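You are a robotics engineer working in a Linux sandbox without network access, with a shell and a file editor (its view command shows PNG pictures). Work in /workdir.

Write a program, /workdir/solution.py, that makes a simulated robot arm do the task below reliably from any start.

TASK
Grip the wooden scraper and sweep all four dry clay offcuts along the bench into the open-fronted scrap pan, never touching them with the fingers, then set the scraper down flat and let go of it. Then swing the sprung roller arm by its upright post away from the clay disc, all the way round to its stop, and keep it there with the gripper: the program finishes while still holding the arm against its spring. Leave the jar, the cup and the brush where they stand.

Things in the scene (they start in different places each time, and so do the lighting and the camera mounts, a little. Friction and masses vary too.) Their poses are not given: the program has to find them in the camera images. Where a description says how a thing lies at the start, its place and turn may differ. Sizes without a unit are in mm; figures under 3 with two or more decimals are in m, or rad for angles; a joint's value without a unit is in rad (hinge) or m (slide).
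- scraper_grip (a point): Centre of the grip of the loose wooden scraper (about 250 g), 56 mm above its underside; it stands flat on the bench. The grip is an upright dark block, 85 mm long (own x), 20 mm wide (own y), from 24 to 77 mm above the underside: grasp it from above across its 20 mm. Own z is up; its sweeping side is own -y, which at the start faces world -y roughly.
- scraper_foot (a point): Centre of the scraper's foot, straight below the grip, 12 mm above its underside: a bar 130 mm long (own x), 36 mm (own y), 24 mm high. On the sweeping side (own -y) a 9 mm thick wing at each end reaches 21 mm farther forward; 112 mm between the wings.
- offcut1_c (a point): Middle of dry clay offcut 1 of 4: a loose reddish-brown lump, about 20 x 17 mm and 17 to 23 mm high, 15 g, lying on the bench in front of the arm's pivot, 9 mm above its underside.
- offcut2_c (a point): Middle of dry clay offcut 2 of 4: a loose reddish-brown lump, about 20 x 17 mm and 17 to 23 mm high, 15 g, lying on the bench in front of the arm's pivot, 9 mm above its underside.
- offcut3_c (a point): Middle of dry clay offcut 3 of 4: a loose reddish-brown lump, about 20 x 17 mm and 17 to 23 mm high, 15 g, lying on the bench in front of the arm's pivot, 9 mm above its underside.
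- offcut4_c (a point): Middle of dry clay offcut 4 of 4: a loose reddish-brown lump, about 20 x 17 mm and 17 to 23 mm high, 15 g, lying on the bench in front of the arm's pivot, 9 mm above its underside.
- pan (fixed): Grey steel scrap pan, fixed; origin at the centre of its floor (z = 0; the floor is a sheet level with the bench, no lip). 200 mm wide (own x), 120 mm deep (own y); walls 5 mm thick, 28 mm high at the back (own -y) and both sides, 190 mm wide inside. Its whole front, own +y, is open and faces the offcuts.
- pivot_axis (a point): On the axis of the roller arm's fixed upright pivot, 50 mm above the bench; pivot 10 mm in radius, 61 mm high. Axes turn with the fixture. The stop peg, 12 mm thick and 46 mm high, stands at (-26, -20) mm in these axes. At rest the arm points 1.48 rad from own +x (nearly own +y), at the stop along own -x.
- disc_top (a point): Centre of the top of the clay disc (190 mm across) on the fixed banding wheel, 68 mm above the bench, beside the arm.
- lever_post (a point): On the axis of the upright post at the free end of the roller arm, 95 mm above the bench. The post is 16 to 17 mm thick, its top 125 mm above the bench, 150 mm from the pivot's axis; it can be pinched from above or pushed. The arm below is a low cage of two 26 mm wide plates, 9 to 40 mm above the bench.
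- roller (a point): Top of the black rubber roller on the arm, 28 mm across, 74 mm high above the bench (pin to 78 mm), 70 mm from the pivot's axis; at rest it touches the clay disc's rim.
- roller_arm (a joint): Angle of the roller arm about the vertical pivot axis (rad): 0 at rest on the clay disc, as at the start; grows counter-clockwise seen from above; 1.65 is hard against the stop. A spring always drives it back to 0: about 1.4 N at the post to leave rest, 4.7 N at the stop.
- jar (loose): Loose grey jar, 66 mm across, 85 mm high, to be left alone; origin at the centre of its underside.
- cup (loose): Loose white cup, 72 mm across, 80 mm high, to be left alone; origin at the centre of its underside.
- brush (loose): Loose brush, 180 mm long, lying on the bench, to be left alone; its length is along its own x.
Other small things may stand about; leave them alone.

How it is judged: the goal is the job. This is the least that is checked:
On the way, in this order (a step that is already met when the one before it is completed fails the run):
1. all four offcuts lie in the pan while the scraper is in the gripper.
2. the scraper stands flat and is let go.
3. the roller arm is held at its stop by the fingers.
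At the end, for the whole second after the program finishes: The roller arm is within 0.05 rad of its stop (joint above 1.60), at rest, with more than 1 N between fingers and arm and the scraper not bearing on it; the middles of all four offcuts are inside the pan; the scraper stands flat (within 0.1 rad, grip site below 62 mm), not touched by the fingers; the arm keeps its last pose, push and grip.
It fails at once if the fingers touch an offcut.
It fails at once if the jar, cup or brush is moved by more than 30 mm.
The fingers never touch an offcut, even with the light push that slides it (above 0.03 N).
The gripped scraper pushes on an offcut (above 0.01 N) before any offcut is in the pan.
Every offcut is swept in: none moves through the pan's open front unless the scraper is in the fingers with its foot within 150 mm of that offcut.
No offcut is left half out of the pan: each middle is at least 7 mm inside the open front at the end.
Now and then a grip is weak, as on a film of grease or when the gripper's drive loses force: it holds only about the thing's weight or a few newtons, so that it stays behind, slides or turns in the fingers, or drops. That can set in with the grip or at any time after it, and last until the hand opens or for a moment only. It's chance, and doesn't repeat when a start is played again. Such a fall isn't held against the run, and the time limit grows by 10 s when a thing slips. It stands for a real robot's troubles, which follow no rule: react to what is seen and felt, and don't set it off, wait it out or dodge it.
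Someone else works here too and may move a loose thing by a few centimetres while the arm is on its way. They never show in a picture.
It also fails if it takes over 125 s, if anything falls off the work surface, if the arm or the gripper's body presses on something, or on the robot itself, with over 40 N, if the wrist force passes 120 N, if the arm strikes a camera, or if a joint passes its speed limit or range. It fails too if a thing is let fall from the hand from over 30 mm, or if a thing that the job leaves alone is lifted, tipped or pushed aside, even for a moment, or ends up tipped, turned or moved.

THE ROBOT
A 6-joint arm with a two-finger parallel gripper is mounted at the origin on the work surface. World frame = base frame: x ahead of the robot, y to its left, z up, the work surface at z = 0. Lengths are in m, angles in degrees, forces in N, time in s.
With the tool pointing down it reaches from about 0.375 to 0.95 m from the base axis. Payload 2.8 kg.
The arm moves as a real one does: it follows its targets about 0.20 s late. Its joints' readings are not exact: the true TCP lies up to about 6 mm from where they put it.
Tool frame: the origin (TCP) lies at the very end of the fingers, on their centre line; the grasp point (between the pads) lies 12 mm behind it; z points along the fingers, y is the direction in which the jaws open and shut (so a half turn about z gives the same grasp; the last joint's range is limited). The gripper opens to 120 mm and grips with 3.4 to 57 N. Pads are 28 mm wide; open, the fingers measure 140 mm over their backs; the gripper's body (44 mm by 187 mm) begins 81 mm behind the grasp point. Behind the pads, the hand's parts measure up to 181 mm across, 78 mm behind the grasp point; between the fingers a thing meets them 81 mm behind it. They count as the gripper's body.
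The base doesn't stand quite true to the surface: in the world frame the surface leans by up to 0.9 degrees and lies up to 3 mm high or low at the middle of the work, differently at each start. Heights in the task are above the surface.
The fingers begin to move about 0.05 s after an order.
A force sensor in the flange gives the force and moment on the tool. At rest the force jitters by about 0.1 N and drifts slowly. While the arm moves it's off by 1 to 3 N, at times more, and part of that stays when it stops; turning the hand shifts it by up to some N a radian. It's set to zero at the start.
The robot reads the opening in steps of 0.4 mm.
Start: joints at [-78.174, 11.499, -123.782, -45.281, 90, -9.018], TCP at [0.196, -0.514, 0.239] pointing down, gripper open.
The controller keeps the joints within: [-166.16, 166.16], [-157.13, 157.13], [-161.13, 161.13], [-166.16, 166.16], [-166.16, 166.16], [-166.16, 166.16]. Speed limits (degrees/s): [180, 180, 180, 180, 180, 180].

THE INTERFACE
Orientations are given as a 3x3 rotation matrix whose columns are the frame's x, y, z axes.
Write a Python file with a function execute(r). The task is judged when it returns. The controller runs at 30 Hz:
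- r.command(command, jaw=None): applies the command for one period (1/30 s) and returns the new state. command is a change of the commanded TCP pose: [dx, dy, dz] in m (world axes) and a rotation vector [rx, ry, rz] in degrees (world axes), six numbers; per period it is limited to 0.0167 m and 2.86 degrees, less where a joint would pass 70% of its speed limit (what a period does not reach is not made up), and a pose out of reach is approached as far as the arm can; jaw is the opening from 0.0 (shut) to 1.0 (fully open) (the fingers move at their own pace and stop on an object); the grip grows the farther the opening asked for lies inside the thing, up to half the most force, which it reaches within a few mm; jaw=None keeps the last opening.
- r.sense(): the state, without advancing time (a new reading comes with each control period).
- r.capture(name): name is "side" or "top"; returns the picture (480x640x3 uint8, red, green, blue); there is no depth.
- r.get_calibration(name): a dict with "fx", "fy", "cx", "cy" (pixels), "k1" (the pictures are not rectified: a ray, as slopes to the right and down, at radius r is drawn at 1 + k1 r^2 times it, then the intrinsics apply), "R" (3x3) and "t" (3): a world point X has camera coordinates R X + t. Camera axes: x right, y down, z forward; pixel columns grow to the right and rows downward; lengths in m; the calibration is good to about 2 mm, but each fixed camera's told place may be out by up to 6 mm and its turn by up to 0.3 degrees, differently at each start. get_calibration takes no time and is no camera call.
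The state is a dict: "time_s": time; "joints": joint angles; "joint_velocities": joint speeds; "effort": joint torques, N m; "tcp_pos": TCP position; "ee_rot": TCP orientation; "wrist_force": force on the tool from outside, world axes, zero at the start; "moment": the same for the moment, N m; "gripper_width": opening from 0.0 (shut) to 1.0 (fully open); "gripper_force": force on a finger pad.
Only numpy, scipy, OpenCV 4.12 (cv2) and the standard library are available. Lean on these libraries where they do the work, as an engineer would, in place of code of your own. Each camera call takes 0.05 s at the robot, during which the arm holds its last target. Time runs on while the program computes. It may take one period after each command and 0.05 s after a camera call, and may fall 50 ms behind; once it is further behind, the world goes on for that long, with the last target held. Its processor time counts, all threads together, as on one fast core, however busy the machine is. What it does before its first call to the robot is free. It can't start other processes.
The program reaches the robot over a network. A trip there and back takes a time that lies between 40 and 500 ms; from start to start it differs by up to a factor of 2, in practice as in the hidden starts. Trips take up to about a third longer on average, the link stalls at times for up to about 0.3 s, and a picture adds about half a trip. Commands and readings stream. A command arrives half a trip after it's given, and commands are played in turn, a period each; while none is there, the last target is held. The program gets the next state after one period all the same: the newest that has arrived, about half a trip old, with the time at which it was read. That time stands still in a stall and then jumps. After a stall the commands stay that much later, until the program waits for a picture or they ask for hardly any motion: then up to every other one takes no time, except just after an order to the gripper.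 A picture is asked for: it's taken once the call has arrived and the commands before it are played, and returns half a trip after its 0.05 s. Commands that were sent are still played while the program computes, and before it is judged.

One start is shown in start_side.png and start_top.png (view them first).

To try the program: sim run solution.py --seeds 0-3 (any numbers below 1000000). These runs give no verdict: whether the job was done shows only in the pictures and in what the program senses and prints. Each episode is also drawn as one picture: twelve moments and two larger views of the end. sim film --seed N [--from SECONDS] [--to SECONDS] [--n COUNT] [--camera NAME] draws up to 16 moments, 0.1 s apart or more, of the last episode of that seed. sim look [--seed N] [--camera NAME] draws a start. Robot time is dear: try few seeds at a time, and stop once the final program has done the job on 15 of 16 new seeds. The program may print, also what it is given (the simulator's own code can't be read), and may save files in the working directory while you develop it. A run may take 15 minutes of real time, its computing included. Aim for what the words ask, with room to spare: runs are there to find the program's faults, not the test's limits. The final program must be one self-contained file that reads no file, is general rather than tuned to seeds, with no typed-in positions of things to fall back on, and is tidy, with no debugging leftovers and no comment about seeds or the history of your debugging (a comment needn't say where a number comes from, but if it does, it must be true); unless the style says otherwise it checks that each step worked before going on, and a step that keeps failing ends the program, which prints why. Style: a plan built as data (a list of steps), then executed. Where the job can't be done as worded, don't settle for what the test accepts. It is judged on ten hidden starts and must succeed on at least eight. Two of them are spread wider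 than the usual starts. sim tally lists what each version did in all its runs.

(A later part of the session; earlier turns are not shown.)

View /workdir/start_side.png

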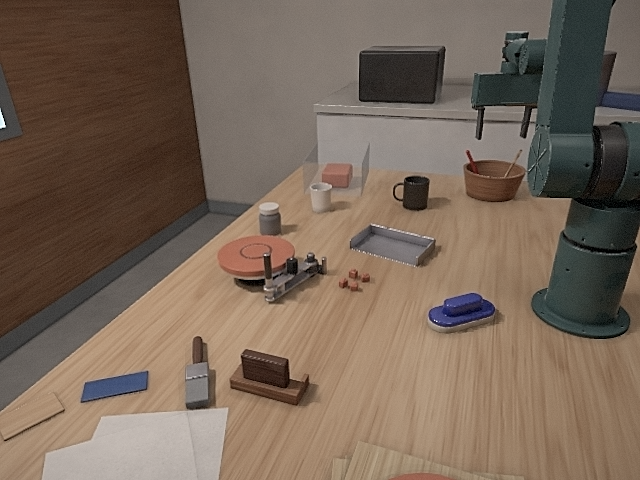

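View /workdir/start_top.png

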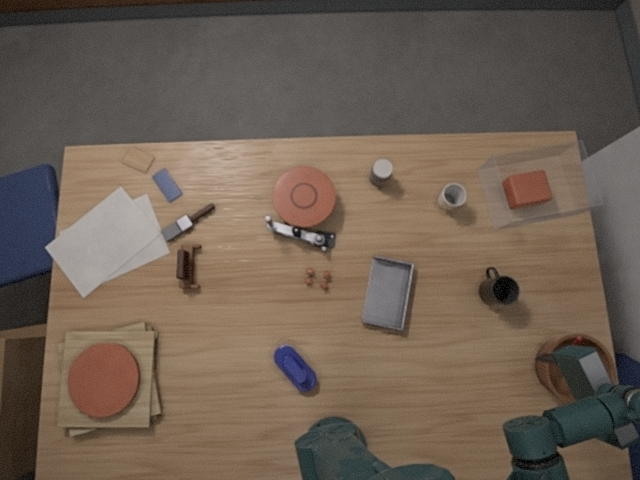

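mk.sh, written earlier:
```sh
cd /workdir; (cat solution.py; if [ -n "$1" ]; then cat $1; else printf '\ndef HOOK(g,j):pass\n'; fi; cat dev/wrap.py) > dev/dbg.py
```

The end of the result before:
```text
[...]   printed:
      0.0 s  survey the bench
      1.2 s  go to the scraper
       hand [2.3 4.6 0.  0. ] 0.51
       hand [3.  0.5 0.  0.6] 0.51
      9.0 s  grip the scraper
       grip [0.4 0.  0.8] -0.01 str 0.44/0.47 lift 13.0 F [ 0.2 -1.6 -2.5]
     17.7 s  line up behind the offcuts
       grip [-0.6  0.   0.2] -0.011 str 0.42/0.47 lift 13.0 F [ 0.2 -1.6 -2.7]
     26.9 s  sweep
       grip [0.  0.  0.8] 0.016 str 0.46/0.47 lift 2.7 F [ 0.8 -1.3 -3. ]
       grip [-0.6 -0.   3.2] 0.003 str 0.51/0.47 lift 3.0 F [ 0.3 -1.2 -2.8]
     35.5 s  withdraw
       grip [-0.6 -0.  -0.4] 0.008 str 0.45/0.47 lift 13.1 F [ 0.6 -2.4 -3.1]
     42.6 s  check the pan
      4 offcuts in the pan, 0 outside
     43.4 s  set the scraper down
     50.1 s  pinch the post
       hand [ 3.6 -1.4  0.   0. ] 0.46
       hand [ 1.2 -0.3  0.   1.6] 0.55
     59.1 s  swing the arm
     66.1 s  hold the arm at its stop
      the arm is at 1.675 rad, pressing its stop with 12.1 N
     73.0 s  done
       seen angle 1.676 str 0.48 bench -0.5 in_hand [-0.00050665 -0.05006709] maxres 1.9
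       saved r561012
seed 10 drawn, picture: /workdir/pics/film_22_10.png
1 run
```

```bash
cd /workdir; cat > dev/pv.py <<'E'
import sys,pickle;sys.path.insert(0,'/workdir')
from solution import *
d=pickle.load(open('data/%s.pkl'%sys.argv[1],'rb'));out=[]
for n,k,p in d['pics']:
    t=d['log'][k-1][2]['time_s'] if k else 0
    if n=='top':
        v=View(Camera(d['cal'][n]),p);u=v.camera.project(place(d['pan'],[[0,.13,0]])[0]).astype(int);w=(slice(u[1]-70,u[1]+70),slice(u[0]-100,u[0]+90))
        a=np.vstack([p[w],np.dstack([np.clip(100+800*v.clay[w],0,255).astype(np.uint8)]*3)]);a=cv2.resize(a,None,fx=3,fy=3,interpolation=cv2.INTER_CUBIC);cv2.putText(a,'%.1f'%t,(5,20),0,.7,(255,255,0),2);out.append(a)
out=[out[int(i)] for i in sys.argv[2:]]
cv2.imwrite('pics/z.png',np.hstack(out)[...,::-1])
E
python3 dev/pv.py r556832 3 4 5
```

View /workdir/pics/z.png

View /workdir/pics/film_21_14.png

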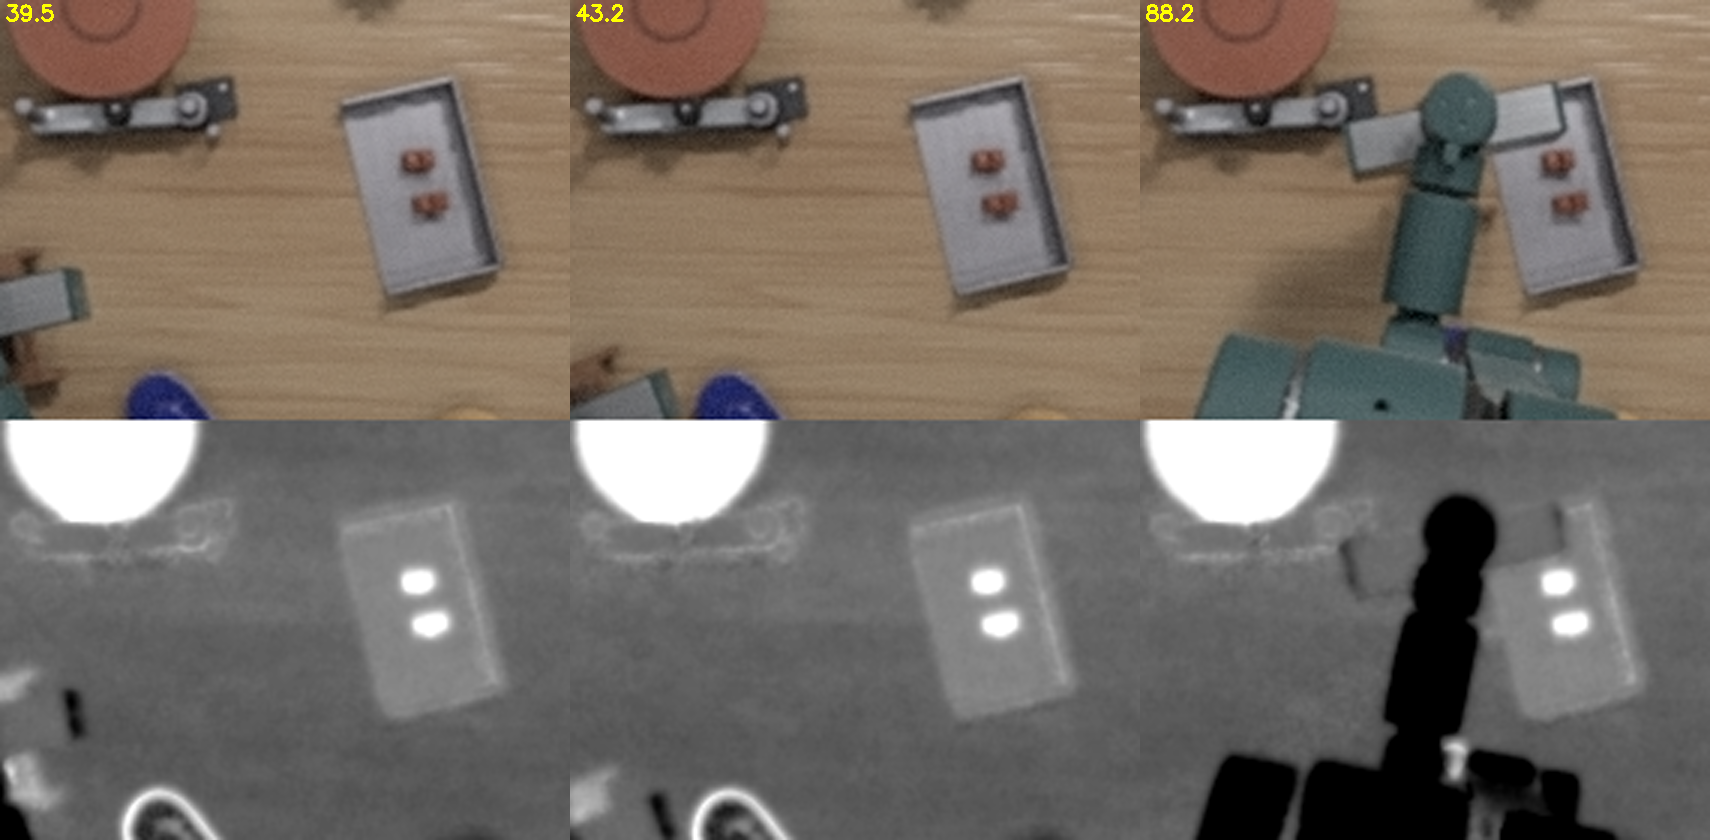

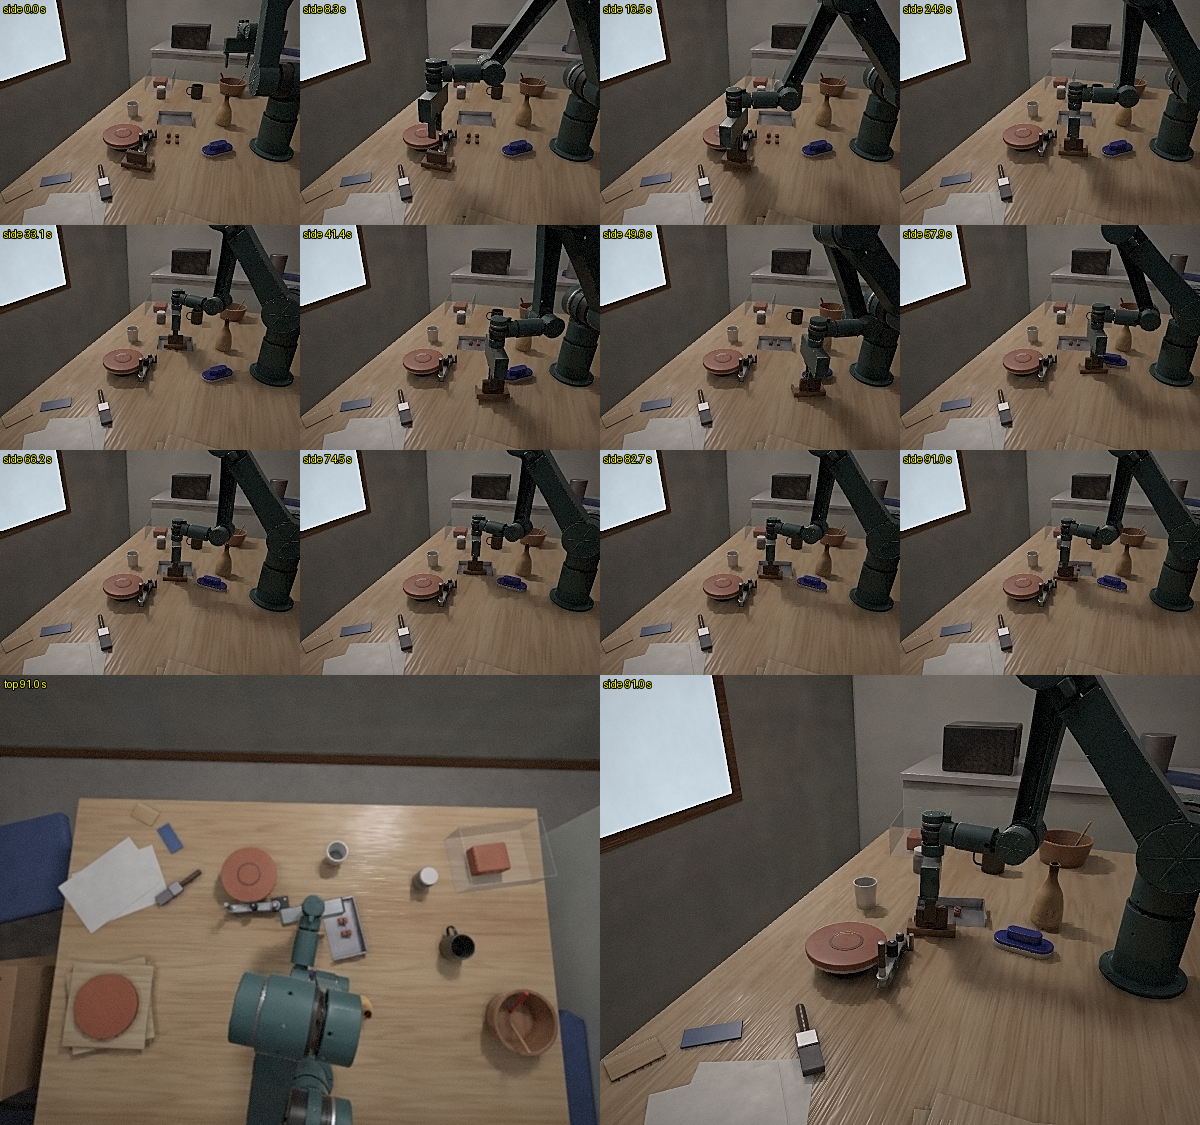

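```bash
cd /workdir; cat > dev/t5.py <<'E'
import sys,glob;sys.path.insert(0,'/workdir')
import pickle
src=open('/workdir/solution.py').read().replace("        if reddish and","        if share>.15 and peak>.06:print('(%.2f a%.2f r%.2f %s%s)'%(peak,share,red[window][lump].mean(),(own(pan,points[window][lump][:,:2].mean(0))*1e3).round().astype(int),' C' if near_covered[window][lump].any() else ''),end=' ')\n        if reddish and")
exec(src)
from t2 import Fake
for fn in (sorted(glob.glob('data/r*.pkl')) if len(sys.argv)<2 else ['data/%s.pkl'%a for a in sys.argv[1:]]):
    d=pickle.load(open(fn,'rb'));P=d['pics'];print(fn)
    f=Fake({'cal':d['cal'],'s':d['log'][0][2],'top':[P[0][2]],'side':[P[1][2]]});J=Job(f);J.survey();print();J.in_hand=np.array([0,-.05])
    for i,(n,k,p) in enumerate(P[2:-2]):
        if n!='top':continue
        f.d.update(s=d['log'][k-1][2],top=[p],side=[P[i+3][2]]);V=J.look('top','side')
        if i==0:J.sight_hand(*V)
        sc=J.held(J.hand.pose) if J.hand.opening<.03 else J.scraper
        print('  %.0f'%f.d['s']['time_s'],end=' ');o=J.see_offcuts(V[0],sc);print('->',len(o))
E
OMP_NUM_THREADS=1 python3 dev/t5.py; python3 - <<'E'
import pickle,numpy as np
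d=pickle.load(open('data/r556832.pkl','rb'))
for c,j,s in d['log'][::20]:
    if 39<s['time_s']<60:print(round(s['time_s'],1),np.hypot(*s['tcp_pos'][:2]).round(4),s['tcp_pos'][2].round(4),s['joints'].round(),s['wrist_force'].round(1))
E
```

```text
data/r556832.pkl
(0.15 a4.16 r-0.05 [-144  304]) (0.19 a0.95 r0.18 [ -6 183]) (0.17 a0.89 r0.15 [ -5 236]) (0.17 a1.07 r0.16 [ 37 183]) (0.18 a0.98 r0.16 [ 38 238]) 
  7 (0.16 a4.04 r-0.05 [-145  305]) (0.20 a0.99 r0.18 [ -9 185]) (0.17 a0.93 r0.16 [ -9 238]) (0.18 a1.05 r0.18 [ 34 185]) (0.16 a1.06 r0.16 [ 35 240]) -> 4
  20 (0.11 a1.58 r-0.06 [-132  286]) (0.06 a0.29 r0.07 [-30 310] C) (0.19 a0.94 r0.18 [ -9 184]) (0.17 a0.89 r0.15 [ -9 238] C) (0.17 a1.06 r0.16 [ 34 185]) -> 2
  40 (0.15 a3.89 r-0.05 [-146  306]) (0.27 a1.92 r0.12 [-18  -3]) (0.27 a1.86 r0.12 [27 -1]) -> 5
  43 (0.16 a3.96 r-0.05 [-145  305]) (0.28 a1.92 r0.13 [-18  -3]) (0.29 a1.79 r0.12 [27 -1]) -> 5
data/r561012.pkl
(0.16 a4.65 r-0.06 [-160  332]) (0.15 a0.94 r0.13 [  1 205]) (0.13 a0.95 r0.11 [  2 253]) (0.14 a1.05 r0.12 [ 42 197]) (0.14 a1.20 r0.12 [ 43 251]) 
  8 (0.14 a0.59 r-0.06 [-175  289]) (0.14 a0.94 r0.13 [  3 201]) (0.13 a0.96 r0.12 [  5 249]) (0.13 a1.00 r0.13 [ 45 193]) (0.14 a1.05 r0.13 [ 45 247]) -> 4
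  21 (0.08 a0.19 r-0.08 [-177  372]) (0.11 a0.29 r-0.08 [-166  300]) (0.14 a0.92 r0.13 [  3 201]) (0.10 a0.64 r0.07 [  1 248] C) (0.15 a1.04 r0.13 [ 44 193]) (0.08 a0.36 r0.06 [ 70 313] C) -> 2
  43 (0.14 a3.49 r-0.06 [-155  337]) (0.22 a2.28 r0.07 [-1 -1]) (0.23 a2.06 r0.08 [37  2]) -> 4
  54 (0.15 a2.11 r-0.06 [-153  357]) (0.23 a2.09 r0.06 [-1 -1]) (0.25 a1.95 r0.09 [38  2]) -> 4
data/r566391.pkl
(0.14 a2.45 r-0.05 [-162  265]) (0.16 a0.88 r0.14 [-20 235]) (0.16 a0.96 r0.15 [-12 175]) (0.16 a0.95 r0.14 [ 24 192]) (0.14 a0.99 r0.12 [ 28 233]) 
  7 (0.14 a2.40 r-0.05 [-162  265]) (0.15 a0.91 r0.14 [-20 235]) (0.17 a0.91 r0.15 [-13 176]) (0.16 a0.98 r0.15 [ 24 192]) (0.15 a0.98 r0.13 [ 28 234]) -> 4
  20 (0.11 a0.55 r0.12 [-43 304] C) (0.16 a0.93 r0.14 [-20 235]) (0.17 a0.94 r0.16 [-13 175]) (0.16 a0.95 r0.15 [ 24 192]) (0.15 a0.99 r0.10 [ 28 234]) -> 4
  40 (0.14 a2.41 r-0.05 [-162  265]) (0.07 a0.16 r0.09 [-156  375] C) (0.26 a4.35 r0.09 [7 6]) -> 4
  50 (0.14 a1.79 r-0.05 [-160  254]) (0.26 a4.39 r0.09 [7 6]) -> 4
data/r566847.pkl
(0.14 a2.49 r-0.05 [-162  266]) (0.16 a0.89 r0.14 [-19 235]) (0.16 a0.95 r0.15 [-12 176]) (0.16 a0.95 r0.15 [ 24 192]) (0.14 a0.96 r0.12 [ 28 234]) 
  9 (0.14 a2.32 r-0.05 [-163  265]) (0.16 a0.89 r0.14 [-21 235]) (0.17 a0.92 r0.15 [-13 176]) (0.16 a0.95 r0.14 [ 23 192]) (0.15 a1.01 r0.13 [ 27 233]) -> 4
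  22 (0.11 a0.62 r0.12 [-43 304] C) (0.16 a0.91 r0.14 [-21 235]) (0.17 a0.95 r0.16 [-14 175]) (0.17 a0.92 r0.15 [ 23 192]) (0.15 a0.96 r0.10 [ 27 234] C) -> 3
  41 (0.14 a2.29 r-0.05 [-163  265]) (0.07 a0.21 r0.08 [-52 375] C) (0.26 a4.28 r0.09 [7 6]) -> 4
  51 (0.14 a1.82 r-0.05 [-160  254]) (0.26 a4.36 r0.10 [7 6]) -> 4
  68 (0.14 a1.84 r-0.05 [-160  254]) (0.26 a4.44 r0.09 [7 5]) -> 4
  85 (0.14 a1.78 r-0.05 [-160  254]) (0.26 a4.38 r0.10 [7 5]) -> 4
data/r591097.pkl
(0.13 a0.92 r0.13 [-20 182]) (0.13 a1.02 r0.14 [-12 225]) (0.13 a1.04 r0.13 [ 16 215]) (0.13 a0.94 r0.12 [ 23 161]) 
  8 (0.13 a0.87 r0.14 [-15 182]) (0.13 a0.84 r0.15 [ -8 226]) (0.13 a1.13 r0.14 [ 20 216]) (0.13 a0.89 r0.13 [ 26 161]) -> 4
  20 (0.13 a0.88 r0.12 [-16 182]) (0.10 a0.66 r0.09 [-11 224] C) (0.13 a1.08 r0.10 [ 20 216] C) (0.12 a0.96 r0.12 [ 27 161]) -> 2
  39 (0.18 a2.26 r0.01 [-12   8]) (0.21 a1.86 r0.07 [40  7]) -> 4
  49 (0.17 a2.31 r0.02 [-11   8]) (0.21 a1.87 r0.08 [40  6]) -> 4
40.5 0.4424 0.0573 [  27.   37. -146.  -92.   90.   13.] [ 1.3 -0.5 -2.9]
41.2 0.4367 0.057 [  29.   37. -147.  -93.   90.    9.] [ 1.9  0.2 -3. ]
41.9 0.3997 0.0572 [  33.   38. -153. -101.   90.    9.] [ 1.2  0.  -3.5]
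42.5 0.3544 0.057 [  32.   42. -160. -112.   90.    7.] [ 1.1  0.4 -2.9]
44.1 0.3531 0.057 [  31.   43. -160. -112.   90.    7.] [ 0.8  0.1 -2.7]
44.7 0.3526 0.0553 [  31.   43. -160. -113.   90.    7.] [ 0.7  0.  -2.9]
45.5 0.3524 0.0513 [  31.   45. -160. -114.   90.    7.] [ 0.7 -0.1 -2.3]
46.2 0.3531 0.0473 [  31.   46. -159. -115.   90.    7.] [ 0.9  0.1 -2. ]
46.8 0.3534 0.0438 [  31.   47. -159. -117.   90.    7.] [ 0.1 -0.2  0.7]
47.5 0.3554 0.0435 [  31.   48. -159. -118.   90.    7.] [-5.7 -3.5 31.8]
48.2 0.3546 0.0465 [  31.   46. -159. -116.   90.    7.] [ 0.5 -0.1 -3.9]
48.8 0.3531 0.0466 [  31.   46. -159. -116.   90.    7.] [ 1.  -0.2 -3. ]
49.5 0.3505 0.0478 [  30.   47. -160. -116.   90.    6.] [ 1.3  0.4 -2.9]
50.1 0.3419 0.0454 [  23.   49. -161. -120.   90.   -1.] [ 0.4  0.3 -3. ]
50.8 0.3413 0.0445 [  16.   49. -161. -120.   90.   -8.] [-1.   1.8  6.4]
51.5 0.3417 0.0446 [  13.   50. -161. -121.   90.  -11.] [-0.8  3.  10.2]
52.1 0.3417 0.0446 [  13.   50. -161. -121.   90.  -11.] [-0.7  3.1 10.5]
53.3 0.3417 0.0446 [  13.   50. -161. -121.   90.  -11.] [-0.8  3.  10.5]
53.9 0.342 0.0448 [   9.   50. -161. -121.   90.  -15.] [-1.2  4.3 13. ]
54.6 0.342 0.0449 [   7.   49. -161. -120.   90.  -17.] [-2.9  5.5 21. ]
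55.3 0.3422 0.0449 [   6.   49. -161. -120.   90.  -17.] [-3.3  5.  22.2]
55.9 0.3422 0.0449 [   6.   49. -161. -120.   90.  -17.] [-3.4  4.9 22.4]
57.1 0.3422 0.0449 [   6.   49. -161. -120.   90.  -17.] [-3.2  4.9 22.6]
57.8 0.3524 0.0449 [   3.   47. -159. -117.   90.  -19.] [-6.5  4.5 27.7]
58.5 0.364 0.0449 [   0.   45. -158. -113.   90.  -21.] [-5.2  5.5 28.4]
59.1 0.3641 0.0449 [   0.   45. -158. -113.   90.  -21.] [-5.1  5.5 28.2]
```

```bash
cd /workdir; PYTHONPATH=dev python3 - <<'E'
from ed import *
import ed
rep('''    clay = cv2.GaussianBlur(clay - steel * np.median(clay[in_pan(pan, points)]), (0, 0), 1.0)
''','''    floor = in_pan(pan, points)
    clay = cv2.GaussianBlur(clay - steel * np.median(clay[floor]), (0, 0), 1.0)
''')
rep('''        reddish = peak > 0.075 and red[window][lump].max() > 0.03
''','''        reddish = peak > 0.075 and red[window][lump].mean() > (-0.06 if floor[window][lump].any() else 0.04)
''')
rep('''    mask = top.plan(odd.astype(np.float32), 0.0) > 0.5
''','''    glare = (top.dark < -0.1) & (top.grey > 0) & (top.grey < 0.8)
    mask = top.plan(np.float32(odd & ~glare), 0.0) > 0.5
''')
rep("def plan_lane(pan, offcuts, solid):","def plan_lane(pan, offcuts, obstacles):")
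rep('''        gap = clearance(solid, poses).min(1)
        total = score[batch] - 0.7 * (1 - gap / 0.025).clip(0) ** 2 - 20 * out_of_reach(poses).max(1)
        total[gap < 0.003] = -np.inf
''','''        gap, stretch = clearance(obstacles, poses).min(1), out_of_reach(poses).max(1)
        total = score[batch] - 0.7 * (1 - gap / 0.025).clip(0) ** 2 - 20 * stretch
        total[(gap < 0.003) | (stretch > REACH_RESERVE)] = -np.inf
''')
rep("plan_lane(self.pan, self.offcuts[outside], self.solid)","plan_lane(self.pan, self.offcuts[outside], np.minimum(self.solid, self.clutter - 0.01))")
rep("NEAREST_REACH, FARTHEST_REACH = 0.385, 0.93","NEAREST_REACH, FARTHEST_REACH, REACH_RESERVE = 0.385, 0.925, 0.025")
rep("0.30, 0.11, 0.07, 0.006","0.30, 0.11, 0.07, 0.004")
rep('''            if np.linalg.norm(self.force(3) - free) > limit:
                self.go([self.pose], FREE_SPEED, limit=np.inf)
''','''            push = self.force(3) - free
            if np.linalg.norm(push) > limit:
                x, y, z = 0.005 * push / np.linalg.norm(push)
                self.go([self.pose + [x, y, 0, max(z, 0)]], FREE_SPEED, limit=np.inf)
''')
between("    def carry(self","    def carry_to",'''    def carry(self, poses, speed):
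        """Move the scraper through poses. When its weight is missed, stop and see why:
        it has slipped, it rides on the bench, or the force reading has drifted."""
        left, hanging, patience = list(poses), self.hand.force(12)[2], 1.8

        def watch():
            self.feel_grip()
            if self.hand.force(12)[2] - hanging > patience:
                raise WeightLost

        while left:
            try:
                self.hand.go([self.holding(left[0])], speed, watch, settle=len(left) == 1)
                del left[0]
            except WeightLost:
                self.hand.settle()
                self.see_grip()
                if self.hand.force()[2] - hanging > 4.0 and self.held(self.hand.target)[3] < CARRY_LIFT / 2:
                    self.bench_height += 0.002
                    self.hand.go([shifted(self.hand.target, dz=0.002)], speed, limit=np.inf)
                self.hand.wait(0.4)
                hanging, patience = self.hand.force(12)[2], patience + 0.4

''')
rep('''    def touch_bench(self):
        """Lower the scraper until it stands; return the hand's pose then, or None if nothing was felt."""
        self.hand.wait(0.2)
        start, hanging = self.hand.target, self.hand.force(12)[2]
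''','''    def touch_bench(self, quickly=0.0):
        """Lower the scraper, the first bit quickly, until it stands.
        Return the hand's pose then, or None if nothing was felt."""
        self.hand.wait(0.2)
        start, hanging = shifted(self.hand.target, dz=-quickly), self.hand.force(12)[2]
        self.hand.go([start], SWEEP_SPEED, settle=False)
''')
rep("        contact = self.touch_bench()\n","        contact = self.touch_bench(quickly=CARRY_LIFT / 2)\n")
rep('''        hand = self.hand
        self.touch_bench()
''','''        hand = self.hand
        self.touch_bench(quickly=CARRY_LIFT / 2)
''')
between("    def sweep_higher","    def leave_post","")
rep("Job.sweep_higher","None")
rep("self.lane, self.sweep_lift = None, SWEEP_LIFT","self.lane = None                # what is left of the sweep under way")
ed.s=ed.s.replace("self.sweep_lift","SWEEP_LIFT")
rep("        start, spring = self.angle(hand.target), hand.force(12)","        start, spring = self.angle(hand.target), hand.force(12)")
rep("self.turn_arm(STOP_ANGLE - 0.07,","self.turn_arm(STOP_ANGLE - 0.06,")
save()
E
export OMP_NUM_THREADS=1; sed -i 's/plan_lane(J.pan,J.offcuts,J.solid)/plan_lane(J.pan,J.offcuts,np.minimum(J.solid,J.clutter-.01))/' dev/t2.py; python3 dev/t2.py | cut -c1-120; python3 dev/t5.py | grep -o -- '-> .*' | tr '\n' ' '; python3 - <<'E'
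import pickle,numpy as np
for n in('r566391','r561012'):
  d=pickle.load(open('data/%s.pkl'%n,'rb'));last=-9
  L=[s for c,j,s in d['log']];F=np.array([np.linalg.norm(s['wrist_force']) for s in L])
  for k in range(len(L)):
    if F[k]>10 and F[k]==F[max(0,k-30):k+30].max() and L[k]['time_s']-last>1:print(n,round(L[k]['time_s'],1),L[k]['wrist_force'].round(1));last=L[k]['time_s']
E
python3 dev/sw.py r566391 54 67 10
```

View /workdir/pics/z.png

```text
0 [0.85 0.36 0.29 0.1 ] 4 gap 0.021 lat [ 24. -13.  -3.  28.] h 0.06 slide [-0.001 -0.068] route 1 0.056 0.056 0.0 r 0.4
1 [0.7  0.04 0.21 0.09] 4 gap 0.02 lat [-12.  23. -23.  25.] h -0.06 slide [ 0.005 -0.085] route 3 0.004 0.056 0.0 r 0.4
2 [0.74 0.04 0.24 0.11] 4 gap 0.019 lat [-17.  -9.  24.  26.] h 0.12 slide [ 0.014 -0.084] route 1 0.046 0.056 0.0 r 0.4
3 [0.8  0.03 0.2  0.1 ] 4 gap 0.023 lat [-10.  25.  23. -14.] h 0.12 slide [-0.003 -0.084] route 3 0.028 0.056 0.0 r 0.4
4 [1.02 0.05 0.28 0.13] 4 gap 0.024 lat [-9. -5. 25. 24.] h -0.06 slide [-0.018 -0.077] route 1 0.053 0.056 0.0 r 0.452
5 [0.99 0.05 0.3  0.08] 4 gap 0.019 lat [-14.  22.  24.  -8.] h 0.0 slide [ 0.021 -0.094] route 1 0.034 0.056 0.0 r 0.51
6 [0.84 0.04 0.27 0.1 ] 4 gap 0.019 lat [ 21.  -9. -24.  24.] h -0.06 slide [ 0.031 -0.076] route 1 0.036 0.056 0.0 r 0.
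7 [0.98 0.05 0.23 0.09] 4 gap 0.02 lat [-20.  24. -18.  26.] h 0.06 slide [-0.002 -0.101] route 1 0.037 0.056 0.0 r 0.44
8 [0.64 0.03 0.2  0.08] 4 gap 0.019 lat [-23. -15.  24.  26.] h -0.18 slide [ 0.031 -0.087] route 3 0.021 0.056 0.0 r 0.
9 [0.69 0.03 0.2  0.08] 4 gap 0.019 lat [ 26. -17. -10.  26.] h 0.06 slide [-0.006 -0.073] route 1 0.036 0.056 0.0 r 0.4
10 [0.7  0.03 0.19 0.09] 4 gap 0.024 lat [-14. -13.  26.  25.] h -0.18 slide [ 0.005 -0.077] route 1 0.033 0.056 0.0 r 0
11 [0.65 0.03 0.23 0.09] 4 gap 0.02 lat [-16.  21. -20.  26.] h -0.12 slide [ 0.002 -0.105] route 1 0.043 0.056 0.0 r 0.
12 [0.87 0.03 0.21 0.1 ] 4 gap 0.02 lat [ 24.  24.  -6. -18.] h 0.0 slide [ 0.012 -0.093] route 1 0.034 0.056 0.0 r 0.47
13 [0.81 0.32 0.32 0.12] 4 gap 0.02 lat [-18.  -8.  16.  22.] h 0.0 slide [ 0.005 -0.082] route 1 0.028 0.056 0.0 r 0.51
14 [0.72 0.04 0.27 0.13] 4 gap 0.021 lat [-14.  29.  26. -17.] h -0.06 slide [-0.001 -0.091] route 3 0.008 0.056 0.0 r 0
15 [0.78 0.04 0.24 0.1 ] 4 gap 0.019 lat [-19. -21.  23.  17.] h 0.0 slide [ 0.003 -0.109] route 1 0.039 0.056 0.0 r 0.4
-> 4 -> 2 -> 4 -> 4 -> 4 -> 2 -> 4 -> 4 -> 4 -> 4 -> 4 -> 4 -> 4 -> 3 -> 4 -> 4 -> 4 -> 4 -> 4 -> 2 -> 4 -> 4 r566391 24.0 [-4.4  3.2 20.8]
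r566391 43.6 [-5.3  1.1 27.2]
r566391 59.3 [-3.   9.4  3.4]
r566391 62.2 [-3.7  9.1  3.8]
r566391 64.7 [-8.4 21.9  6. ]
r566391 65.9 [-6.9 21.4  3.7]
r561012 25.8 [-8.4 -2.3 27.2]
r561012 46.9 [-7.4 -3.9 26.8]
r561012 71.6 [-1.9 20.   0.4]
54.30 ang -0.002 r 145.9 z 81.9 yawerr 0.002 tilt [0.06 0.21] Ftool [ 1.4  4.6 -4.8] M [-1.08  0.25 -0.03] w 15.7 gf 28.5
54.65 ang -0.003 r 145.8 z 81.9 yawerr 0.003 tilt [0.05 0.21] Ftool [ 1.6  5.  -5.2] M [-1.19  0.24 -0.03] w 15.7 gf 28.5
54.98 ang -0.004 r 145.8 z 81.6 yawerr 0.004 tilt [0.06 0.2 ] Ftool [-0.1 -0.1 -0.3] M [0.01 0.01 0.01] w 18.7 gf 0.0
55.32 ang -0.003 r 145.7 z 81.4 yawerr 0.005 tilt [0.06 0.22] Ftool [-0.3 -0.  -0.7] M [ 0.02 -0.    0.01] w 18.7 gf 0.0
55.64 ang 0.041 r 144.4 z 78.6 yawerr -0.002 tilt [0.07 0.44] Ftool [-1.  -1.  -1.8] M [ 0.33 -0.15  0.  ] w 18.7 gf 0.8
55.98 ang 0.151 r 144.9 z 80.2 yawerr -0.006 tilt [0.09 0.37] Ftool [ 0.9 -2.6  1.3] M [ 0.34  0.13 -0.  ] w 18.7 gf 0.9
56.32 ang 0.302 r 145.1 z 80.7 yawerr -0.009 tilt [0.06 0.34] Ftool [ 1.  -3.2  1.3] M [0.39 0.27 0.  ] w 18.7 gf 1.0
56.65 ang 0.448 r 148.0 z 81.8 yawerr 0.000 tilt [0.06 0.18] Ftool [ 1.9 -3.2 -0.6] M [ 0.44  0.43 -0.01] w 18.7 gf 1.1
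56.98 ang 0.593 r 149.0 z 82.2 yawerr 0.004 tilt [0.   0.12] Ftool [ 1.8 -4.1  0. ] M [ 0.49  0.32 -0.02] w 18.7 gf 1.3
57.32 ang 0.743 r 149.5 z 82.6 yawerr 0.008 tilt [-0.09  0.02] Ftool [-0.1 -5.9 -0.2] M [ 0.58  0.04 -0.04] w 18.7 gf 1.5
57.63 ang 0.882 r 150.0 z 82.9 yawerr 0.013 tilt [-0.18 -0.11] Ftool [-1.6 -6.3 -1.9] M [ 0.69 -0.35 -0.07] w 18.7 gf 1.7
57.98 ang 1.037 r 150.4 z 82.8 yawerr 0.017 tilt [-0.25 -0.22] Ftool [-2.9 -7.2 -2.7] M [ 0.79 -0.55 -0.1 ] w 18.7 gf 1.9
58.32 ang 1.187 r 150.4 z 82.7 yawerr 0.017 tilt [-0.27 -0.25] Ftool [-2.1 -8.3 -1.9] M [ 0.85 -0.62 -0.11] w 18.7 gf 2.1
58.62 ang 1.319 r 150.5 z 82.5 yawerr 0.017 tilt [-0.29 -0.29] Ftool [-2.2 -7.9 -2.8] M [ 0.92 -0.69 -0.1 ] w 18.7 gf 2.2
58.97 ang 1.467 r 150.6 z 82.2 yawerr 0.016 tilt [-0.3  -0.32] Ftool [-2.6 -9.5 -2.8] M [ 0.97 -0.73 -0.12] w 18.7 gf 2.4
59.31 ang 1.553 r 150.7 z 82.1 yawerr 0.016 tilt [-0.29 -0.33] Ftool [-1.4 -8.6 -2.9] M [ 0.99 -0.74 -0.12] w 18.7 gf 2.4
59.62 ang 1.572 r 150.7 z 82.1 yawerr 0.016 tilt [-0.29 -0.34] Ftool [-1.5 -9.2 -3. ] M [ 1.01 -0.74 -0.12] w 18.7 gf 2.4
59.98 ang 1.572 r 150.7 z 82.1 yawerr 0.017 tilt [-0.29 -0.34] Ftool [-1.3 -9.1 -2.5] M [ 1.   -0.74 -0.12] w 18.7 gf 2.4
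60.32 ang 1.572 r 150.7 z 82.1 yawerr 0.017 tilt [-0.29 -0.34] Ftool [-1.6 -9.1 -2.4] M [ 1.   -0.74 -0.12] w 18.7 gf 2.4
60.65 ang 1.572 r 150.7 z 82.1 yawerr 0.017 tilt [-0.29 -0.34] Ftool [-1.6 -9.2 -2.2] M [ 1.   -0.72 -0.12] w 18.7 gf 2.4
60.98 ang 1.583 r 150.6 z 82.0 yawerr 0.017 tilt [-0.31 -0.34] Ftool [-1.9 -9.6 -2.6] M [ 1.02 -0.78 -0.12] w 18.7 gf 2.5
61.31 ang 1.596 r 150.7 z 82.0 yawerr 0.016 tilt [-0.29 -0.34] Ftool [-1.4 -8.7 -2.5] M [ 1.   -0.64 -0.11] w 18.7 gf 2.4
61.64 ang 1.609 r 150.7 z 82.0 yawerr 0.017 tilt [-0.29 -0.35] Ftool [-2.3 -9.6 -3.5] M [ 1.03 -0.76 -0.12] w 18.7 gf 2.5
61.97 ang 1.622 r 150.7 z 82.0 yawerr 0.017 tilt [-0.29 -0.35] Ftool [-2.3 -9.1 -3.6] M [ 1.03 -0.78 -0.12] w 18.7 gf 2.5
62.29 ang 1.635 r 150.7 z 81.9 yawerr 0.017 tilt [-0.29 -0.35] Ftool [-1.7 -9.5 -3.7] M [ 1.04 -0.78 -0.12] w 18.7 gf 2.5
62.65 ang 1.649 r 150.7 z 81.8 yawerr 0.017 tilt [-0.3  -0.36] Ftool [-1.7 -9.3 -3.1] M [ 1.03 -0.78 -0.13] w 18.7 gf 2.5
62.97 ang 1.662 r 150.6 z 81.8 yawerr 0.017 tilt [-0.31 -0.36] Ftool [-1.2 -9.1 -2.6] M [ 1.05 -0.8  -0.13] w 18.7 gf 2.5
63.30 ang 1.675 r 150.6 z 81.8 yawerr 0.017 tilt [-0.31 -0.37] Ftool [ 0.2 -8.8 -1.8] M [ 1.03 -0.51 -0.11] w 18.7 gf 2.5
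63.63 ang 1.684 r 150.6 z 81.8 yawerr 0.021 tilt [-0.28 -0.48] Ftool [  0.1 -11.   -2. ] M [ 1.39 -0.49 -0.1 ] w 18.7 gf 3.5
63.97 ang 1.686 r 150.5 z 81.7 yawerr 0.034 tilt [-0.22 -0.78] Ftool [  0.1 -15.   -1.8] M [ 2.05 -0.45 -0.12] w 18.7 gf 5.1
64.31 ang 1.688 r 150.4 z 81.7 yawerr 0.046 tilt [-0.16 -1.07] Ftool [  0.  -17.6  -2.2] M [ 2.68 -0.37 -0.09] w 18.7 gf 7.0
64.64 ang 1.681 r 150.5 z 81.6 yawerr 0.042 tilt [-0.14 -1.32] Ftool [ -0.2 -23.1  -2.9] M [ 3.17 -0.53 -0.22] w 15.7 gf 28.4
64.98 ang 1.680 r 150.6 z 81.6 yawerr 0.034 tilt [-0.16 -1.28] Ftool [ -0.5 -22.1  -3.3] M [ 2.99 -0.37 -0.36] w 15.7 gf 28.4
65.30 ang 1.680 r 150.5 z 81.6 yawerr 0.034 tilt [-0.15 -1.27] Ftool [ -0.6 -22.4  -3.3] M [ 2.99 -0.37 -0.36] w 15.7 gf 28.4
65.62 ang 1.680 r 150.5 z 81.6 yawerr 0.034 tilt [-0.16 -1.27] Ftool [ -0.3 -22.4  -3.4] M [ 2.99 -0.37 -0.37] w 15.7 gf 28.4
65.97 ang 1.680 r 150.5 z 81.6 yawerr 0.034 tilt [-0.15 -1.27] Ftool [ -0.5 -22.2  -3.3] M [ 3.   -0.38 -0.37] w 15.7 gf 28.4
```

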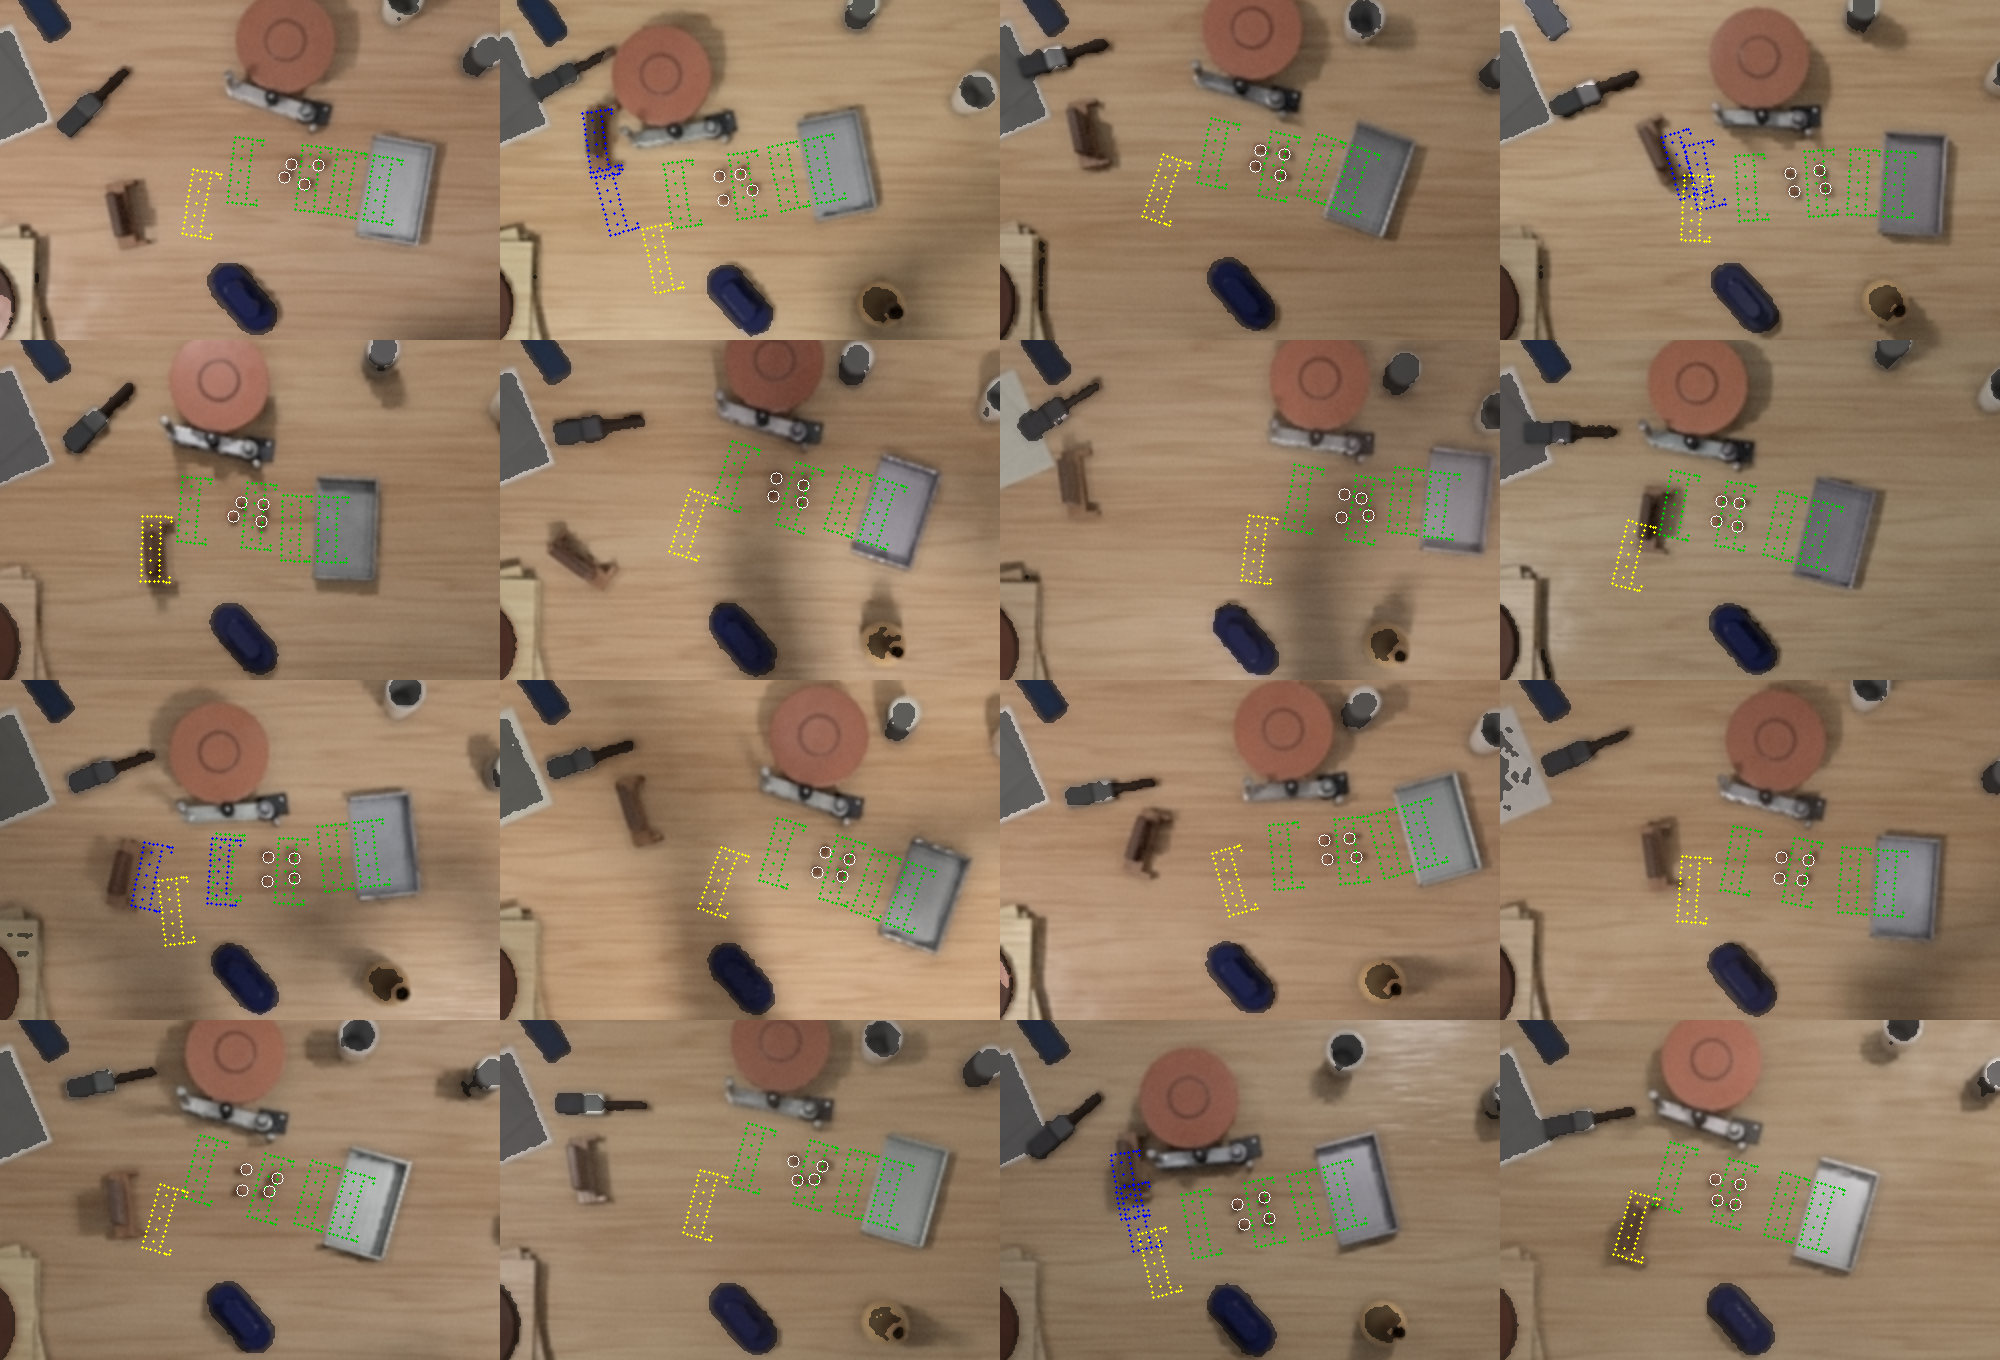

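```bash
cd /workdir; PYTHONPATH=dev python3 - <<'E'
from ed import *
rep(" | (top.clay > 0.03) | (top.dark > 0.7)"," | (top.clay > 0.035)")
rep('''        outside = ~in_pan(self.pan, self.offcuts, 0.015)
''','''        self.refresh_offcuts(*self.look("top"), self.held(self.hand.pose))
        outside = ~in_pan(self.pan, self.offcuts, 0.015)
''')
between("    def hold_at_stop","        if contact is None:\n            raise Failure(\"the stop",'''    def hold_at_stop(self):
        hand = self.hand
        start, spring, spring_on_pads = self.angle(hand.target), hand.force(12), hand.state["gripper_force"]
        give = start - self.angle(hand.pose)
        onward = unit(self.arm[2] + STOP_ANGLE + np.pi / 2)

        def at_stop():
            self.feel_play()
            return hand.state["gripper_force"] > spring_on_pads + 2

        contact = hand.creep(lambda way: post_pose(self.arm, start + way / POST_RADIUS, PINCH_HEIGHT), 0.025, at_stop)
''')
rep('''            reached = self.angle(hand.pose)
''','''            reached, press = self.angle(hand.pose), (spring - hand.force())[:2] @ onward
''')
rep("{press():.1f}","{press:.1f}");rep("5 < press() < 16","6 < press < 17");rep("(10 - press())","(11 - press)")
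rep('''        hand.wait(0.5, watch=self.feel_play)
''','''        hand.wait(0.5, watch=self.feel_play)
        if hand.state["gripper_force"] < 0.8:
            raise Failure("the spring is not felt on the fingers")
''')
save()
E
cat > dev/t6.py <<'E'
import sys;sys.path.insert(0,'/workdir')
from common import load
from solution import *
from t2 import Fake
for i in range(16):
    J=Job(Fake(load(i)));J.survey();t=J.first_views[0];l=own(J.pan,MAP)
    m=(abs(l[...,0])<.1)&(l[...,1]>.08)&(l[...,1]<.33)&(J.solid>.022)&(distance_map(lumps_at(J.offcuts))>.017)&(distance(MAP,SCRAPER,J.scraper)>.03)
    print(i,[np.round([f(cv2.blur(t.plan(c,0),(3,3))[m]) for f in(np.min,np.max)],2).tolist() for c in(t.red.astype(float),t.yellow.astype(float),t.clay.astype(float),t.dark.astype(float))])
E
OMP_NUM_THREADS=1 python3 dev/t6.py; sh dev/mk.sh; sim run dev/dbg.py --seeds 14-17 | grep -v "^       hand"
```

```text
0 [[-0.03, 0.04], [-0.02, 0.04], [-0.01, 0.01], [-0.1, 0.15]]
1 [[-0.03, 0.03], [-0.02, 0.03], [-0.02, 0.02], [-0.14, 0.05]]
2 [[-0.03, 0.02], [-0.02, 0.02], [-0.01, 0.01], [-0.16, 0.04]]
3 [[-0.03, 0.02], [-0.02, 0.04], [-0.02, 0.0], [-0.13, 0.27]]
4 [[-0.02, 0.05], [-0.01, 0.06], [-0.01, 0.02], [-0.08, 0.33]]
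5 [[-0.03, 0.06], [-0.03, 0.06], [-0.01, 0.02], [-0.21, 0.28]]
6 [[-0.02, 0.03], [-0.02, 0.03], [-0.01, 0.02], [-0.04, 0.29]]
7 [[-0.03, 0.01], [-0.02, 0.02], [-0.02, 0.01], [-0.16, 0.21]]
8 [[-0.01, 0.04], [-0.01, 0.04], [-0.01, 0.02], [-0.17, 0.22]]
9 [[-0.03, 0.02], [-0.03, 0.02], [-0.01, 0.0], [-0.25, 0.17]]
10 [[-0.0, 0.04], [-0.0, 0.04], [-0.01, 0.01], [-0.05, 0.16]]
11 [[-0.03, 0.04], [-0.03, 0.03], [-0.01, 0.02], [-0.14, 0.1]]
12 [[-0.03, 0.04], [-0.02, 0.04], [-0.01, 0.02], [-0.13, 0.15]]
13 [[-0.02, 0.02], [-0.01, 0.02], [-0.02, 0.01], [-0.1, 0.06]]
14 [[-0.02, 0.04], [-0.01, 0.04], [-0.02, 0.02], [-0.06, 0.43]]
15 [[-0.03, 0.03], [-0.02, 0.03], [-0.02, 0.02], [-0.12, 0.16]]
seed 14: ran (66.85 s, 1.76 s of it while the program computed)
  peaks (forces smoothed over 0.04 s; joint_speed as a share of its limit): {'wrist_N': 30.12, 'joint_speed': 0.28}
  printed:
      0.0 s  survey the bench
      1.0 s  go to the scraper
      8.4 s  grip the scraper
       grip [0.6 0.  0.4] -0.021 str 0.51/0.54 lift 12.8 F [ 0.4  0.2 -2.8]
     16.3 s  line up behind the offcuts
       grip [ 1.  -0.  -1.2] -0.003 str 0.55/0.54 lift 13.0 F [ 0.8  0.9 -2.6]
     25.6 s  sweep
       grip [1.  0.  2.4] 0.0 str 0.60/0.54 lift 2.5 F [ 0.2  0.7 -3.2]
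       grip [ 0.4 -0.   0.4] -0.008 str 0.54/0.54 lift 3.1 F [ 0.3  0.3 -3.3]
     33.4 s  withdraw
       grip [-0.6  0.   0. ] -0.003 str 0.56/0.54 lift 12.9 F [ 1.   0.1 -3.2]
     40.6 s  check the pan
      4 offcuts in the pan, 0 outside
     41.1 s  set the scraper down
     47.2 s  pinch the post
     54.9 s  swing the arm
      failed: the hand met something in its way
     57.2 s  swing the arm
      failed: the hand met something in its way
     60.7 s  swing the arm
      failed: the hand met something in its way
    giving up: 'swing the arm' keeps failing
       seen angle 1.651 str 0.21 bench 1.0 in_hand [-0.00059768 -0.04964126] maxres 2.3
       saved r556629
seed 15: ran (76.68 s, 1.42 s of it while the program computed)
  peaks (forces smoothed over 0.04 s; joint_speed as a share of its limit): {'wrist_N': 20.37, 'joint_speed': 0.2}
  printed:
      0.0 s  survey the bench
      1.2 s  go to the scraper
      8.4 s  grip the scraper
      failed: the grip is 20 mm wide at 5 N
     14.5 s  grip the scraper
       grip [-0.4  0.   0.8] -0.003 str 0.56/0.57 lift 12.8 F [-1.9  0.4 -1.6]
     22.5 s  line up behind the offcuts
       grip [0.2 0.  1.6] -0.015 str 0.58/0.57 lift 13.0 F [-1.6  0.3 -1.1]
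     31.0 s  sweep
       grip [0.6 0.  1.4] 0.011 str 0.57/0.57 lift 3.1 F [-1.8  0.5 -1. ]
       grip [0.  0.  2.6] 0.019 str 0.59/0.57 lift 3.0 F [-1.8  0.4 -1.1]
     39.1 s  withdraw
       grip [-0.2  0.   0.2] -0.008 str 0.54/0.57 lift 13.0 F [-1.1 -0.2 -0.9]
     45.4 s  check the pan
      4 offcuts in the pan, 0 outside
     45.9 s  set the scraper down
     51.7 s  pinch the post
     60.0 s  swing the arm
     67.0 s  hold the arm at its stop
      the arm is at 1.657 rad, pressing its stop with 12.9 N
     74.1 s  done
       seen angle 1.642 str 0.63 bench -0.7 in_hand [ 7.29204932e-05 -5.00998294e-02] maxres 1.7
       saved r598382
seed 16: ran (65.66 s, 1.62 s of it while the program computed)
  peaks (forces smoothed over 0.04 s; joint_speed as a share of its limit): {'wrist_N': 34.79, 'joint_speed': 0.27}; upsets: ['scraper was moved 20 mm at 5.4 s']
  printed:
      0.0 s  survey the bench
      1.1 s  go to the scraper
      8.3 s  grip the scraper
       grip [-0.2 -0.   0. ] -0.016 str 0.60/0.64 lift 12.9 F [ 2.2  1.4 -3.2]
     15.6 s  line up behind the offcuts
       grip [1.2 0.  1. ] -0.02 str 0.60/0.64 lift 13.5 F [ 2.3  1.2 -2.5]
     24.6 s  sweep
       grip [-0.2  0.   2.8] 0.0 str 0.64/0.64 lift 3.1 F [ 1.4  1.6 -2.3]
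       grip [0.2 0.  2.6] -0.026 str 0.68/0.64 lift 3.0 F [ 2.   1.7 -2.1]
     32.4 s  withdraw
       grip [-1.  -0.   0.4] -0.016 str 0.61/0.64 lift 12.7 F [ 1.5  1.1 -2.9]
     38.7 s  check the pan
      4 offcuts in the pan, 0 outside
     39.1 s  set the scraper down
     45.3 s  pinch the post
     53.0 s  swing the arm
      failed: the hand met something in its way
     56.4 s  swing the arm
      failed: the hand met something in its way
     59.8 s  swing the arm
      failed: the hand met something in its way
    giving up: 'swing the arm' keeps failing
       seen angle 1.652 str 0.23 bench 0.8 in_hand [ 0.00013643 -0.04927754] maxres 1.3
       saved r592147
seed 17: ran (70.58 s, 1.44 s of it while the program computed)
  peaks (forces smoothed over 0.04 s; joint_speed as a share of its limit): {'wrist_N': 18.27, 'joint_speed': 0.26}
  printed:
      0.0 s  survey the bench
      1.1 s  go to the scraper
      8.6 s  grip the scraper
       grip [ 0.8 -0.  -3.2] 0.003 str 0.46/0.52 lift 13.1 F [-0.6 -0.6 -2.1]
     15.8 s  line up behind the offcuts
       grip [-2.8 -0.   3. ] -0.032 str 0.46/0.52 lift 13.0 F [-0.8 -0.7 -2.4]
     24.9 s  sweep
       grip [ 1.6 -0.   1.8] -0.016 str 0.49/0.52 lift 3.1 F [-0.5 -0.6 -2. ]
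       grip [ 0.6 -0.   2.4] -0.014 str 0.54/0.52 lift 3.0 F [-1.1 -0.5 -2. ]
     32.7 s  withdraw
       grip [-0.2  0.  -4.2] -0.008 str 0.50/0.52 lift 13.0 F [-1.  -0.6 -2.2]
     39.1 s  check the pan
      4 offcuts in the pan, 0 outside
     39.5 s  set the scraper down
     45.3 s  pinch the post
     53.5 s  swing the arm
     60.5 s  hold the arm at its stop
      the arm is at 1.664 rad, pressing its stop with 9.9 N
     68.0 s  done
       seen angle 1.680 str 0.56 bench -0.9 in_hand [ 9.45706569e-05 -5.01831094e-02] maxres 1.8
       saved r600462
seed 14 drawn, picture: /workdir/pics/film_26_14.png
seed 15 drawn, picture: /workdir/pics/film_26_15.png
seed 16 drawn, picture: /workdir/pics/film_26_16.png
seed 17 drawn, picture: /workdir/pics/film_26_17.png
4 run
```

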